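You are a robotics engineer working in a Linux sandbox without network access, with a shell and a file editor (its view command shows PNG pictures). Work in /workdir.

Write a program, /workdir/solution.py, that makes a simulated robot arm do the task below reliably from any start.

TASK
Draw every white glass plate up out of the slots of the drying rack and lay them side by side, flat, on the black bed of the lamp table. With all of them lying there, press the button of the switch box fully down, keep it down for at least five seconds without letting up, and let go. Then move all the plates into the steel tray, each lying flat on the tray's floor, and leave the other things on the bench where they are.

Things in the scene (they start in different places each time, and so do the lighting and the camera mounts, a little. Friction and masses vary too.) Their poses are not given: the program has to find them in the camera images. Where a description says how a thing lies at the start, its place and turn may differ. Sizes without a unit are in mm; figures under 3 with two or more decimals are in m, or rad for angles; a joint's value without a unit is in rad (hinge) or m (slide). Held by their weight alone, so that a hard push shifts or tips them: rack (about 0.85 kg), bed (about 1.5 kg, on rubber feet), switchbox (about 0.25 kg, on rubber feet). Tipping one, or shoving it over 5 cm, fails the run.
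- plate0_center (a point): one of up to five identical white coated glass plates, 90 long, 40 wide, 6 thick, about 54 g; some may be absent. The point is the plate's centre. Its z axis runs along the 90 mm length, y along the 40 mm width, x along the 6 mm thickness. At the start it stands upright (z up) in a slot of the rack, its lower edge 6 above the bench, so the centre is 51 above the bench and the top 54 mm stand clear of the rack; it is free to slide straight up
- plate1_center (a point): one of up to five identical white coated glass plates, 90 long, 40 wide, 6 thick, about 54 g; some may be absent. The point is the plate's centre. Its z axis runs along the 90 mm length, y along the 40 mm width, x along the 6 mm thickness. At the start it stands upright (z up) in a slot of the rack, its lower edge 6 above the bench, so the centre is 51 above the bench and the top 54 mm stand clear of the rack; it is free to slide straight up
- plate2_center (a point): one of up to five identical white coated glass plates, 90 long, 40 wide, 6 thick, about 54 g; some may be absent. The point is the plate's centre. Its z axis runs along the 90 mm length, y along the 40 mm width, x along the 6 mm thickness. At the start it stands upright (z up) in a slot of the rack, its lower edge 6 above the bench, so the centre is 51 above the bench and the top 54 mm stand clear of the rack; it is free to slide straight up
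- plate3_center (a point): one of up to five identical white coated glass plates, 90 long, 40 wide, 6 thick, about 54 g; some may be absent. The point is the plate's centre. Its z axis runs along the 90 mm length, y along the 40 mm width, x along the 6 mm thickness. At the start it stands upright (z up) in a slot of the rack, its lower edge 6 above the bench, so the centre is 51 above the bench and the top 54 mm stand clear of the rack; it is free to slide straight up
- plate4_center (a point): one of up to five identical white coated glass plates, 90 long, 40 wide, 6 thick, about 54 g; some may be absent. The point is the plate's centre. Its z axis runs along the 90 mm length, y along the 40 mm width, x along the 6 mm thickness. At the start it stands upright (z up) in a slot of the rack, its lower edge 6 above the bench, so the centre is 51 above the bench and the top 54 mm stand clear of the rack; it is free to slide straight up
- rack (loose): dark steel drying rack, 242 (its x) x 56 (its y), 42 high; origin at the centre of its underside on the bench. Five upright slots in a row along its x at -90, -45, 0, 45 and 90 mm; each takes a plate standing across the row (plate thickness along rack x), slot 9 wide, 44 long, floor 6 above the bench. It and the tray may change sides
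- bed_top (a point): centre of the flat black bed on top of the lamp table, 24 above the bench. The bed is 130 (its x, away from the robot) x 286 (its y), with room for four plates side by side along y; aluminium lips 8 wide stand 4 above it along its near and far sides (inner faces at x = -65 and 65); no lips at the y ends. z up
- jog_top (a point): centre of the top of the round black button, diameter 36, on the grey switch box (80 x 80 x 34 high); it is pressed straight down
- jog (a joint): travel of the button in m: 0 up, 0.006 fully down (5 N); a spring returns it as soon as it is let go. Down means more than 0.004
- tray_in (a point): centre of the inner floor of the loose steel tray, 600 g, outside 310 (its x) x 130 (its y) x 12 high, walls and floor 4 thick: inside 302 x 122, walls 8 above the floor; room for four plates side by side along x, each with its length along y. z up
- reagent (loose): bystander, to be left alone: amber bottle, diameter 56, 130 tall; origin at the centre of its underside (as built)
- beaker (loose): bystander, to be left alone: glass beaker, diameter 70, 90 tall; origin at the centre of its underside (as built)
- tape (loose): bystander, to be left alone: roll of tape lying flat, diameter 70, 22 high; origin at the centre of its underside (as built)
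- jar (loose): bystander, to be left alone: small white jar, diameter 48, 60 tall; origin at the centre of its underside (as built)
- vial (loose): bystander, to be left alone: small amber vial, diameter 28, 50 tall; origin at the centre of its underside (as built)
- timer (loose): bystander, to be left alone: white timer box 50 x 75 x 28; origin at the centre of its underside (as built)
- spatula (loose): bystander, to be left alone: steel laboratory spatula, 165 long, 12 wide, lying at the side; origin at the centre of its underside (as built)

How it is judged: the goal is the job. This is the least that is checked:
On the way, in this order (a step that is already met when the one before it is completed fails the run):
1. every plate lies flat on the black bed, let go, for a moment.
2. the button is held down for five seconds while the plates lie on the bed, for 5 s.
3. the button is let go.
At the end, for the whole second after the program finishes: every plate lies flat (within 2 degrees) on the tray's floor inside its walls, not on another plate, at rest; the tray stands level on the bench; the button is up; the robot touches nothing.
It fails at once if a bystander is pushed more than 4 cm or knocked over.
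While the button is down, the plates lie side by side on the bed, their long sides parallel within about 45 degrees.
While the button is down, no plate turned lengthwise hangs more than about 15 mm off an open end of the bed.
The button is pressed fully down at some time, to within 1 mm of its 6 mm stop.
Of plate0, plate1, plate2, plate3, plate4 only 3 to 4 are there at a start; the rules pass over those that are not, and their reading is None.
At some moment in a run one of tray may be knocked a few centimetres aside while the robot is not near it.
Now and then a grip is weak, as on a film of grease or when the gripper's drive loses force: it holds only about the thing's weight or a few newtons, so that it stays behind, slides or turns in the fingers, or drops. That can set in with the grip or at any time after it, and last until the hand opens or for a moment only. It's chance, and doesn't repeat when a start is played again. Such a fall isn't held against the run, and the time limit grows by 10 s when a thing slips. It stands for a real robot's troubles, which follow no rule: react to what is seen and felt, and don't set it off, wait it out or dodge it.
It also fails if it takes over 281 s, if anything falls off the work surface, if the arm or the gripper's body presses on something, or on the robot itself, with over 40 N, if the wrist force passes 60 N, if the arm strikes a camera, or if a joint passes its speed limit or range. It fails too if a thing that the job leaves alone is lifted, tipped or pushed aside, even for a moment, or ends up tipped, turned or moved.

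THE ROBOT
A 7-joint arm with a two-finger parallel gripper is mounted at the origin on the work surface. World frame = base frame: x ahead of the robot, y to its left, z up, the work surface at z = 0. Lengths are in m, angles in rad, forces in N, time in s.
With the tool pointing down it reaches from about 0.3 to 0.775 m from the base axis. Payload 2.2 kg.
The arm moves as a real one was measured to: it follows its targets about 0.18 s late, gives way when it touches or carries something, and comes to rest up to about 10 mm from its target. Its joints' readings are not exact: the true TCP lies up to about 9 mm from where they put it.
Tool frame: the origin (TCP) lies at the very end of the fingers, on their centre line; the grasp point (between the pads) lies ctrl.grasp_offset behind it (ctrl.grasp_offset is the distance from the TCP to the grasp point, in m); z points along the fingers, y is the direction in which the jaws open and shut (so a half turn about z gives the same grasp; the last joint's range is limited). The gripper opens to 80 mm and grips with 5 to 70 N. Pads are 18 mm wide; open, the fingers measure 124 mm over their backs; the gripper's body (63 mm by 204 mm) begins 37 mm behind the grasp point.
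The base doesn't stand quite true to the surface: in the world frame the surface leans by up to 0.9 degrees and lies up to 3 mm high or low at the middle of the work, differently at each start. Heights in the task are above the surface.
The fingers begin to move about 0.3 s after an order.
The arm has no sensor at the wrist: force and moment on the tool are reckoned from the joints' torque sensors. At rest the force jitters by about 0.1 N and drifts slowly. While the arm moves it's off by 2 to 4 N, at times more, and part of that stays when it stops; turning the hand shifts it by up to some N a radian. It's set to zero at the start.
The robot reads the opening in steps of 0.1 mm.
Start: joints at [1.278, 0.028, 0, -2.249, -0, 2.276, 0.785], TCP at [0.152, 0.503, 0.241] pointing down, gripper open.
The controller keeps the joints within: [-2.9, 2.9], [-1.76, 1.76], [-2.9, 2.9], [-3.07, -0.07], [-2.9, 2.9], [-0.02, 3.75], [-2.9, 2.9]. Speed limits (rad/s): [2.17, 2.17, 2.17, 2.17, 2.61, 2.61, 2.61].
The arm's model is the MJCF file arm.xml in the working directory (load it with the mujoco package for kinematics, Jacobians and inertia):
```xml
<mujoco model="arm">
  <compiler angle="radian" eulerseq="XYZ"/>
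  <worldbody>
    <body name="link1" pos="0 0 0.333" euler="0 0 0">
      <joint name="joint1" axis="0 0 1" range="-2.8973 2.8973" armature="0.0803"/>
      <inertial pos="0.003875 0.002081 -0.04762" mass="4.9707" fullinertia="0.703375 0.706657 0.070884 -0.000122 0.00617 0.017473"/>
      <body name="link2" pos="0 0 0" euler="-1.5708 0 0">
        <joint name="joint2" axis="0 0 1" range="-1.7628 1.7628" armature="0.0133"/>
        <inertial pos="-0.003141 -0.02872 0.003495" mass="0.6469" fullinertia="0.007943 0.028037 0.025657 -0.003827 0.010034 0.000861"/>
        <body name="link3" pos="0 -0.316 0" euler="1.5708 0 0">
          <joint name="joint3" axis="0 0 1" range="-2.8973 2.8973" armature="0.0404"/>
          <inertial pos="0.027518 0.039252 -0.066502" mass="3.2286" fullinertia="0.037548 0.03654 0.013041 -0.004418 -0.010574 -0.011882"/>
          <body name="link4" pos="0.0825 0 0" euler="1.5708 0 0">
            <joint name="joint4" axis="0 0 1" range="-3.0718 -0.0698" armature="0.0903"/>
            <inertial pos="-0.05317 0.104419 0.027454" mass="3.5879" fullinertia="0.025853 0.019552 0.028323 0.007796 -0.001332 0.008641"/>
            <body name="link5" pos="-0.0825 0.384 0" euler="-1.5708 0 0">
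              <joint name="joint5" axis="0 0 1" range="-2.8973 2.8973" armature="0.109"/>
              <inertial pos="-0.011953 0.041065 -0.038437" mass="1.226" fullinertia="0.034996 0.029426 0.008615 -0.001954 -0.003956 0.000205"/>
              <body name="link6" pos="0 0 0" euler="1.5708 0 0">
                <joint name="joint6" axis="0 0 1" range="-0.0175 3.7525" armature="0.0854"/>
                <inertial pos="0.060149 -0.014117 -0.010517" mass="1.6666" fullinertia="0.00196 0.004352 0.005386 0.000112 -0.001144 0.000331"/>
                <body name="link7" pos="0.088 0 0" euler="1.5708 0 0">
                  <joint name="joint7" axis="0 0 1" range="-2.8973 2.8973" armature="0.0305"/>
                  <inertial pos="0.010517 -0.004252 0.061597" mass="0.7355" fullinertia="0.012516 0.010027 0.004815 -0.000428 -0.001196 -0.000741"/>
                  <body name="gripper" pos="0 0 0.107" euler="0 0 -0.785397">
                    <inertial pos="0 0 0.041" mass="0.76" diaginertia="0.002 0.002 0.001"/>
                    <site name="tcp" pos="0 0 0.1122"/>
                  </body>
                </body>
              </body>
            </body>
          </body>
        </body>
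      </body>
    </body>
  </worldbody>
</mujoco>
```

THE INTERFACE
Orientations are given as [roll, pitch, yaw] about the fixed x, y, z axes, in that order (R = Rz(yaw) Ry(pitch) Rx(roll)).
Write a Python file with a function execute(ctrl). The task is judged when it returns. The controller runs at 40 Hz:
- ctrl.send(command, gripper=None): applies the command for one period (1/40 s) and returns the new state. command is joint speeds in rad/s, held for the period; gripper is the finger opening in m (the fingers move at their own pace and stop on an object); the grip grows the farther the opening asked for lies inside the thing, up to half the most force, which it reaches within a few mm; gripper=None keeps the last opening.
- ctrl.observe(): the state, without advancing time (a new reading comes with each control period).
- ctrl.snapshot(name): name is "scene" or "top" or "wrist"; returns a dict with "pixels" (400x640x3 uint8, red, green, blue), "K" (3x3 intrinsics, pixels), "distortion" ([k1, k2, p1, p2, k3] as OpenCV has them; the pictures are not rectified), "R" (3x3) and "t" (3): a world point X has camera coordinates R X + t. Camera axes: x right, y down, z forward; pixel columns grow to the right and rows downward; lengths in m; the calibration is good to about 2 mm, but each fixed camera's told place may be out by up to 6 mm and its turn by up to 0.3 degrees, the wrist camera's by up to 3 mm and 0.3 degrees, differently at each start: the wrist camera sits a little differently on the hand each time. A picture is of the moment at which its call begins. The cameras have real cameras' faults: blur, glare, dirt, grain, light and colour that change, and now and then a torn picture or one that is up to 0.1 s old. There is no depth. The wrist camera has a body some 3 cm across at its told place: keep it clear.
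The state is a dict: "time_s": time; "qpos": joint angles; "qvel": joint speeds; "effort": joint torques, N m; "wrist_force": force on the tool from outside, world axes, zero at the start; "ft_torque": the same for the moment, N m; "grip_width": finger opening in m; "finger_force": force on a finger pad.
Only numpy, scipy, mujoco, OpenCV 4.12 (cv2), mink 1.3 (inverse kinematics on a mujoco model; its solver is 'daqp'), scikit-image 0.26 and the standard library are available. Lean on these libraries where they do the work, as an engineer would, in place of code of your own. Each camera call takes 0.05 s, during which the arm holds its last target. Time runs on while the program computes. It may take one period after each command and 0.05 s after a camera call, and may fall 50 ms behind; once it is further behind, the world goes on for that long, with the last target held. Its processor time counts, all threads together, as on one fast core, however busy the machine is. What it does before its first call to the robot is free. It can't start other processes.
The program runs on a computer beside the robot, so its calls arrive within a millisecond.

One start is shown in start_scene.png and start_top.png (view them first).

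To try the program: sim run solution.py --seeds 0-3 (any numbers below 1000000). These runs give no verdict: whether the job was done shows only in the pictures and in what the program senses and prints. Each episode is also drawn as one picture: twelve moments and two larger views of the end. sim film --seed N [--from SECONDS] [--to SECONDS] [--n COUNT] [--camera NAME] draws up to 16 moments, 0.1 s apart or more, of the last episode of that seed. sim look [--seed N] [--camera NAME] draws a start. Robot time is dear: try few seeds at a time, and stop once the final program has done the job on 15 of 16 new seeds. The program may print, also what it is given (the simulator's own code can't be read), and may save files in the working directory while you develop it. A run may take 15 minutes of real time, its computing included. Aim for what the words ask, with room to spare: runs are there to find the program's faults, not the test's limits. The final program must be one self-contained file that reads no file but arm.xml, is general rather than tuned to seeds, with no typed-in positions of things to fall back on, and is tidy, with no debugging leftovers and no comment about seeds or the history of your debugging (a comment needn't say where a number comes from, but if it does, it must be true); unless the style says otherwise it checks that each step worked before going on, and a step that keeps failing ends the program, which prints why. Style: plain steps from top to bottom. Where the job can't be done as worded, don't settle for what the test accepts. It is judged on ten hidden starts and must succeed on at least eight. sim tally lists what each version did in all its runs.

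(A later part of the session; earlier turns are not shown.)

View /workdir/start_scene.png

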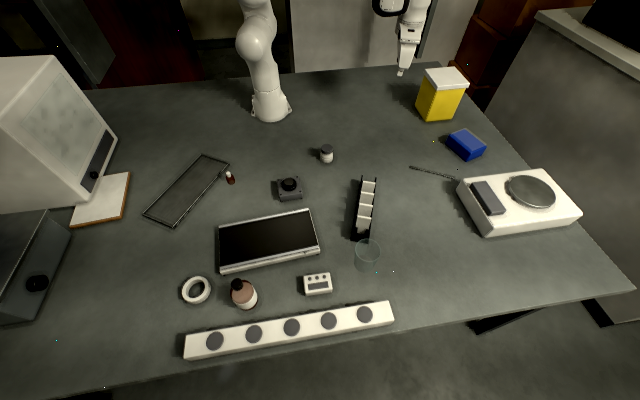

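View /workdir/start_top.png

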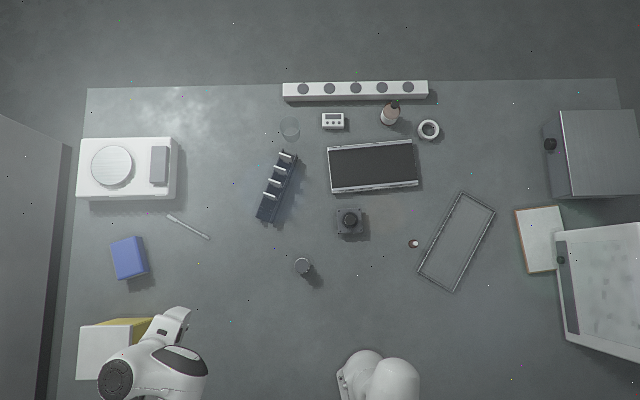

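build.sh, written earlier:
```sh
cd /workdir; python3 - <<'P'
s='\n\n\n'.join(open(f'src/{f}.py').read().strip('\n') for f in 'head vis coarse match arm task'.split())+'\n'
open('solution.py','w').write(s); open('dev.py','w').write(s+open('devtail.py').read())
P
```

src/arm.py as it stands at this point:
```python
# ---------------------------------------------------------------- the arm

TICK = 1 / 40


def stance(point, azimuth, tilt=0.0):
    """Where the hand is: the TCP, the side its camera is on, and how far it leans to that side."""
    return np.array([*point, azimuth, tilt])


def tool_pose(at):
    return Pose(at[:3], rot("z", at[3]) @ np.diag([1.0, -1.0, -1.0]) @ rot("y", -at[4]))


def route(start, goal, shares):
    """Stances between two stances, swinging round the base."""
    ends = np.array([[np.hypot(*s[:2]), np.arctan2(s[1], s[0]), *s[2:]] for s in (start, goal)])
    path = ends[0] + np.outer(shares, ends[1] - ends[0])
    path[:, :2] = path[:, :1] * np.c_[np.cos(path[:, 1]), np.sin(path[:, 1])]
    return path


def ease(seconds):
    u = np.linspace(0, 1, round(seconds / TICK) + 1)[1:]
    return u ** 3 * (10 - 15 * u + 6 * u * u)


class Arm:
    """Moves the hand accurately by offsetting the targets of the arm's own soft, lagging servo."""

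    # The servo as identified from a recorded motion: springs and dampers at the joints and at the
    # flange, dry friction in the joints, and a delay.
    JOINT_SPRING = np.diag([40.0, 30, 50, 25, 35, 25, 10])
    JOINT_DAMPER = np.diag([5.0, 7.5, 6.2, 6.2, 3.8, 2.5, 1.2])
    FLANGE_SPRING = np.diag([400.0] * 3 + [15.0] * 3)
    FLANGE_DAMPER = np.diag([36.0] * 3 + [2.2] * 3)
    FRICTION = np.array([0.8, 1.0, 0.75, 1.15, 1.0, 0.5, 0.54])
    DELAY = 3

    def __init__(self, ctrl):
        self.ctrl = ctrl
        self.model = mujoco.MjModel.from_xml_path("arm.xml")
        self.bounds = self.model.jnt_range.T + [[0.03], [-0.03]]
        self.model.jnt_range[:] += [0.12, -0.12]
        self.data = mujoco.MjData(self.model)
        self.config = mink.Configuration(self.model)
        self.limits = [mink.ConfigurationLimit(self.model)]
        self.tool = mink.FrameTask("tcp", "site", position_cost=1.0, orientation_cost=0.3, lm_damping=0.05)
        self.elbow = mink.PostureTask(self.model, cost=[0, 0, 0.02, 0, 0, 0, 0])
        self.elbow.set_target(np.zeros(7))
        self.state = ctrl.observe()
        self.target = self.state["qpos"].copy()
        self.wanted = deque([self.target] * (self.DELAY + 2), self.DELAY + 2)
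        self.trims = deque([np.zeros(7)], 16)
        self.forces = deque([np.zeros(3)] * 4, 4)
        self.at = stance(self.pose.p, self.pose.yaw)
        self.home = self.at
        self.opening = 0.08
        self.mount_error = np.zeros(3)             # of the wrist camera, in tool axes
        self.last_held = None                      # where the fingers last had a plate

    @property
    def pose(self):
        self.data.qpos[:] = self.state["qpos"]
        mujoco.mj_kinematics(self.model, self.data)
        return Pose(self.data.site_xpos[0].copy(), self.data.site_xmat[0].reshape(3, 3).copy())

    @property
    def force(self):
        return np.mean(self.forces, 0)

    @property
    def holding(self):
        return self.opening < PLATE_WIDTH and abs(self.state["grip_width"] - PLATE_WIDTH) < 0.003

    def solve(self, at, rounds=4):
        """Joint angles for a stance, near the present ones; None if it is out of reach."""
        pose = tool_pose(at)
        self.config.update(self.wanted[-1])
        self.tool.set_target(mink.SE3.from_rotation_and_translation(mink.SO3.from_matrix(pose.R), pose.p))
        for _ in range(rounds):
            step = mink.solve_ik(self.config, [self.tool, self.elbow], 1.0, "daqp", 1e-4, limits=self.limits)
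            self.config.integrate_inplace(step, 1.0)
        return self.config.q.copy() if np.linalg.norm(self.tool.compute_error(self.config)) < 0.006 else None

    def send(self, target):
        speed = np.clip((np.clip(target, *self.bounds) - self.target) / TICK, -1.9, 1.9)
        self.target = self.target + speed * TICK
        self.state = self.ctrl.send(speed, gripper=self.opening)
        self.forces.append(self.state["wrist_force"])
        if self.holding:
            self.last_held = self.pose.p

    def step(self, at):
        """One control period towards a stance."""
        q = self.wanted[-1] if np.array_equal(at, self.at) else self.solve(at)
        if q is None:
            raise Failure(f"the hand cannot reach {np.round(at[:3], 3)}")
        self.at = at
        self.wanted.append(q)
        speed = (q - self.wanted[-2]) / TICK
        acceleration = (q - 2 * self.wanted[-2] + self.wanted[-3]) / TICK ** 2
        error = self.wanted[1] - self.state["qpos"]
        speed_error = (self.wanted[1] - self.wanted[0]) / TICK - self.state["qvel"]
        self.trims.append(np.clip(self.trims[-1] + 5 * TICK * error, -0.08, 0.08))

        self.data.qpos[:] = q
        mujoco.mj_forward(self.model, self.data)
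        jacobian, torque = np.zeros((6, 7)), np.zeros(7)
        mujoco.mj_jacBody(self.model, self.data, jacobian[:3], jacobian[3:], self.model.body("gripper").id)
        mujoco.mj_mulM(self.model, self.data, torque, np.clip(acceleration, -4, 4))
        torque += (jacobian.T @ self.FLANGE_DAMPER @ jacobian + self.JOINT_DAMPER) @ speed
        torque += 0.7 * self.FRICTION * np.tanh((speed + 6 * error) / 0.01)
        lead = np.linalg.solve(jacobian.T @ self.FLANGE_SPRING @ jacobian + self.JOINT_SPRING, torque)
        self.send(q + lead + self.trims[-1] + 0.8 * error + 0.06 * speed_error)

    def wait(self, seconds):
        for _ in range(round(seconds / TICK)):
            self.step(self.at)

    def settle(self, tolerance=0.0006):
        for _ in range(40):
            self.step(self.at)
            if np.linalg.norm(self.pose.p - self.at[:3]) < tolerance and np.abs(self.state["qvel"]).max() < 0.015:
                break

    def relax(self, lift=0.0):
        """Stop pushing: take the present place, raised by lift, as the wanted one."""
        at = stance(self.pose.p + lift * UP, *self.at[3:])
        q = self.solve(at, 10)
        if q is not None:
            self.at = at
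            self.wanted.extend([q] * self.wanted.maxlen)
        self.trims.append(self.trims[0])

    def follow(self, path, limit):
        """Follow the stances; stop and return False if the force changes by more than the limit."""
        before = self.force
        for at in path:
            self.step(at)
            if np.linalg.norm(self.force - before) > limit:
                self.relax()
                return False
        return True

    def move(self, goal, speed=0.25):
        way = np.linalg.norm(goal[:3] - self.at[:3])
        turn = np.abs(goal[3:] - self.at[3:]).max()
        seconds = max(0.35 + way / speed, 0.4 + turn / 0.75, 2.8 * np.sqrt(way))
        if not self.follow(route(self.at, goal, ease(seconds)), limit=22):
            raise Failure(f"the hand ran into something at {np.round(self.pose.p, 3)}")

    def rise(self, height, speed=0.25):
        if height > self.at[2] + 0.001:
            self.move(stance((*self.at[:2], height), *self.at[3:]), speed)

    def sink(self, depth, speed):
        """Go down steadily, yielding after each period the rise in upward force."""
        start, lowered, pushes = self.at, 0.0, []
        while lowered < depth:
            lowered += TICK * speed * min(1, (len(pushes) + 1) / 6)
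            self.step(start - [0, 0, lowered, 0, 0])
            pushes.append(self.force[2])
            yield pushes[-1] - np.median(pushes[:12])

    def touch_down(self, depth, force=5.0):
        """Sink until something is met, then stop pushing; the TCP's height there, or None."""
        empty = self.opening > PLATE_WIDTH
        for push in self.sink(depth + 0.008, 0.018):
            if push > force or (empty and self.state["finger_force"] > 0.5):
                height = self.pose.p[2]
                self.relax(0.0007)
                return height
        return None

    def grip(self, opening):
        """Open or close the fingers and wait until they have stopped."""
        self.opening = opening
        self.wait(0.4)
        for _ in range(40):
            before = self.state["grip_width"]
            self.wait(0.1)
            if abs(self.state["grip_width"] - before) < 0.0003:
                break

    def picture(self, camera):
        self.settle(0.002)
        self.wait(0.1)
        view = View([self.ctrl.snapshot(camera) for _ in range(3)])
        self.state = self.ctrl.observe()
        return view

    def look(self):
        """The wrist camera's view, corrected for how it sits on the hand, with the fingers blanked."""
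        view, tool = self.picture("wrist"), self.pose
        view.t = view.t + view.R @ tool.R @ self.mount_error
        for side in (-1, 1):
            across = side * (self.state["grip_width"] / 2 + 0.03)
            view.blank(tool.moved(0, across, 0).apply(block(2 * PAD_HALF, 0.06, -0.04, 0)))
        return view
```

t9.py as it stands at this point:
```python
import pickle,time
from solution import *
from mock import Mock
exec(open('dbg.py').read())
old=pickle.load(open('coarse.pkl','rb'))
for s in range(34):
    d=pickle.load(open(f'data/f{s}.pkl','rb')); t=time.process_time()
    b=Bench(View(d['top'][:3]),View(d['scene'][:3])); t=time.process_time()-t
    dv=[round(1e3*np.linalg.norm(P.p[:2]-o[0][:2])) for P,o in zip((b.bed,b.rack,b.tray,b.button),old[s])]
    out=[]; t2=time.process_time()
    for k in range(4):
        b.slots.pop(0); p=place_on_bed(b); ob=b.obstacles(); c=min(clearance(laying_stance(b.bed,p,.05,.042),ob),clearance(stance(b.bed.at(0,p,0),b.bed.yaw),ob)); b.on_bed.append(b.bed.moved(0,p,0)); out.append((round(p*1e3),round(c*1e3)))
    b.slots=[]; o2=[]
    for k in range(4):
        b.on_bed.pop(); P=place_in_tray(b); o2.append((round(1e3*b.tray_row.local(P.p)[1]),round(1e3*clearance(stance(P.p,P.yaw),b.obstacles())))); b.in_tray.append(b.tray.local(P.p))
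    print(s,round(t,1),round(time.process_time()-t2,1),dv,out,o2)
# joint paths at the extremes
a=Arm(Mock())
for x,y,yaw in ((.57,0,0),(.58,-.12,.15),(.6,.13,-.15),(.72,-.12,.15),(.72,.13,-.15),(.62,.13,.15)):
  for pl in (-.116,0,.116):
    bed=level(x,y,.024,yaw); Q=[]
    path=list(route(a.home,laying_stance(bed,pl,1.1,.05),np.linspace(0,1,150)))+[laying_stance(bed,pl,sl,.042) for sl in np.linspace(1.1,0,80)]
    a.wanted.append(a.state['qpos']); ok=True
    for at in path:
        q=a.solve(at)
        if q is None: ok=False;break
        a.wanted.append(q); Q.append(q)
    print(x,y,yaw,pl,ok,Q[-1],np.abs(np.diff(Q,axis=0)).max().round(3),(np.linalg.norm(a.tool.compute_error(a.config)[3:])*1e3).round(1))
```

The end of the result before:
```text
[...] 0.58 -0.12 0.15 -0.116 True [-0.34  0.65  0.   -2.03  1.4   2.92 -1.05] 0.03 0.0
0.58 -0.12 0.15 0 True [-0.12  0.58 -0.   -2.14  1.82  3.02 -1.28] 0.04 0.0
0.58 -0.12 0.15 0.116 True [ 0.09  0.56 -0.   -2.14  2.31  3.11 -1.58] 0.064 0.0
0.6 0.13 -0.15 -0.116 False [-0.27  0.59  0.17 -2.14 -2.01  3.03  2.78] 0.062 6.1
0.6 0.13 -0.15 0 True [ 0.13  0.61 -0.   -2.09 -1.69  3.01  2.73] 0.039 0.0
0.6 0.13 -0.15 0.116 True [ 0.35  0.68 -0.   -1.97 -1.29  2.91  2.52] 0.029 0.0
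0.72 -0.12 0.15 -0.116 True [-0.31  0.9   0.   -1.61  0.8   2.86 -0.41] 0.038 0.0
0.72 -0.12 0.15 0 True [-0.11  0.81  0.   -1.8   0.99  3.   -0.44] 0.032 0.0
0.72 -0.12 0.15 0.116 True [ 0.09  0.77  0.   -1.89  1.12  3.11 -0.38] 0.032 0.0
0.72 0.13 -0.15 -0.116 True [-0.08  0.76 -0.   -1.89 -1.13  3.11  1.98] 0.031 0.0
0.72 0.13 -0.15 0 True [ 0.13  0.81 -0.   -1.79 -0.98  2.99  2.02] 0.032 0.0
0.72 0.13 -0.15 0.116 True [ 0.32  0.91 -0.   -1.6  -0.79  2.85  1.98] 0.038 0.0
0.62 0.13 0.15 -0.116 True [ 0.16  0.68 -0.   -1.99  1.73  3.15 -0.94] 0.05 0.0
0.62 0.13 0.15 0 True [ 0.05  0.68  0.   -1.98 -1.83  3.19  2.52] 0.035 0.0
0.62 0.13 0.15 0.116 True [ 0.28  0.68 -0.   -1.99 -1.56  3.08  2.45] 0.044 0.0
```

```bash
cd /workdir; python3 - <<'E'
s=open('src/arm.py').read()
s=s.replace('self.elbow = mink.PostureTask(self.model, cost=[0, 0, 0.02, 0, 0, 0, 0])','self.posture = mink.PostureTask(self.model, cost=[0, 0, 0.004, 0, 0.02, 0, 0])   # keeps the wrist from flipping').replace('self.elbow','self.posture')
open('src/arm.py','w').write(s)
E
sh build.sh; sed -i 's/for s in range(34)/for s in range(0)/' t9.py; cat >> t9.py <<'E'
for r in (.3,.35,.4,.45,.6,.76):
    a.wanted.append(a.state['qpos']); Q=[]
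    g=stance((r*.8,-r*.6,.2),.8)
    for at in [*route(a.home,g,np.linspace(0,1,150)),*route(g,g-[0,0,.2,0,0],np.linspace(0,1,60))]:
        q=a.solve(at)
        if q is None: print('fail',at);break
        a.wanted.append(q); Q.append(q)
    print(r,Q[-1],np.abs(np.diff(Q,axis=0)).max().round(3))
E
OMP_NUM_THREADS=1 python3 t9.py
```

```text
0.57 0 0 -0.116 True [-0.51  0.61  0.26 -2.43 -0.01  3.47  0.46] 0.027 0.1
0.57 0 0 0 True [ 0.    0.58 -0.   -2.48  0.    3.52  0.79] 0.027 0.0
0.57 0 0 0.116 True [ 0.51  0.61 -0.26 -2.43  0.01  3.47  1.11] 0.027 0.1
0.58 -0.12 0.15 -0.116 True [-0.96  0.74  0.5  -2.19 -0.    3.21  0.  ] 0.026 0.2
0.58 -0.12 0.15 0 True [-0.7   0.65  0.41 -2.39 -0.01  3.4   0.23] 0.026 0.2
0.58 -0.12 0.15 0.116 True [-0.28  0.58  0.22 -2.5  -0.01  3.52  0.52] 0.027 0.1
0.6 0.13 -0.15 -0.116 True [ 0.3   0.6  -0.23 -2.43  0.01  3.48  1.07] 0.027 0.1
0.6 0.13 -0.15 0 True [ 0.69  0.67 -0.4  -2.31  0.    3.35  1.35] 0.027 0.1
0.6 0.13 -0.15 0.116 True [ 0.93  0.77 -0.48 -2.11 -0.    3.17  1.56] 0.027 0.1
0.72 -0.12 0.15 -0.116 True [-0.66  0.94  0.35 -1.67  0.    2.97  0.13] 0.039 0.1
0.72 -0.12 0.15 0 True [-0.47  0.83  0.28 -1.89  0.    3.13  0.32] 0.035 0.1
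0.72 -0.12 0.15 0.116 True [-0.18  0.76  0.16 -2.02 -0.    3.23  0.54] 0.034 0.1
0.72 0.13 -0.15 -0.116 True [ 0.21  0.76 -0.17 -2.02  0.    3.23  1.05] 0.034 0.1
0.72 0.13 -0.15 0 True [ 0.49  0.83 -0.29 -1.89 -0.    3.12  1.27] 0.035 0.1
0.72 0.13 -0.15 0.116 True [ 0.67  0.95 -0.35 -1.65 -0.    2.95  1.46] 0.04 0.1
0.62 0.13 0.15 -0.116 True [-0.15  0.66  0.15 -2.26 -0.    3.38  0.59] 0.03 0.1
0.62 0.13 0.15 0 True [ 0.29  0.65 -0.07 -2.27  0.    3.39  0.88] 0.03 0.0
0.62 0.13 0.15 0.116 True [ 0.68  0.69 -0.26 -2.2   0.    3.32  1.15] 0.03 0.1
fail [ 0.26 -0.17  0.2   0.82  0.  ]
0.3 [-0.57 -0.57 -0.   -2.95 -0.    2.38 -0.6 ] 0.013
0.35 [-0.64  0.34 -0.   -2.81  0.    3.15 -0.66] 0.014
0.4 [-0.64  0.39 -0.   -2.67 -0.    3.05 -0.66] 0.013
0.45 [-0.64  0.45 -0.   -2.51 -0.    2.96 -0.66] 0.013
0.6 [-0.64  0.69 -0.   -1.98 -0.    2.67 -0.66] 0.013
0.76 [-0.64  1.12 -0.   -1.12 -0.    2.25 -0.66] 0.013
```

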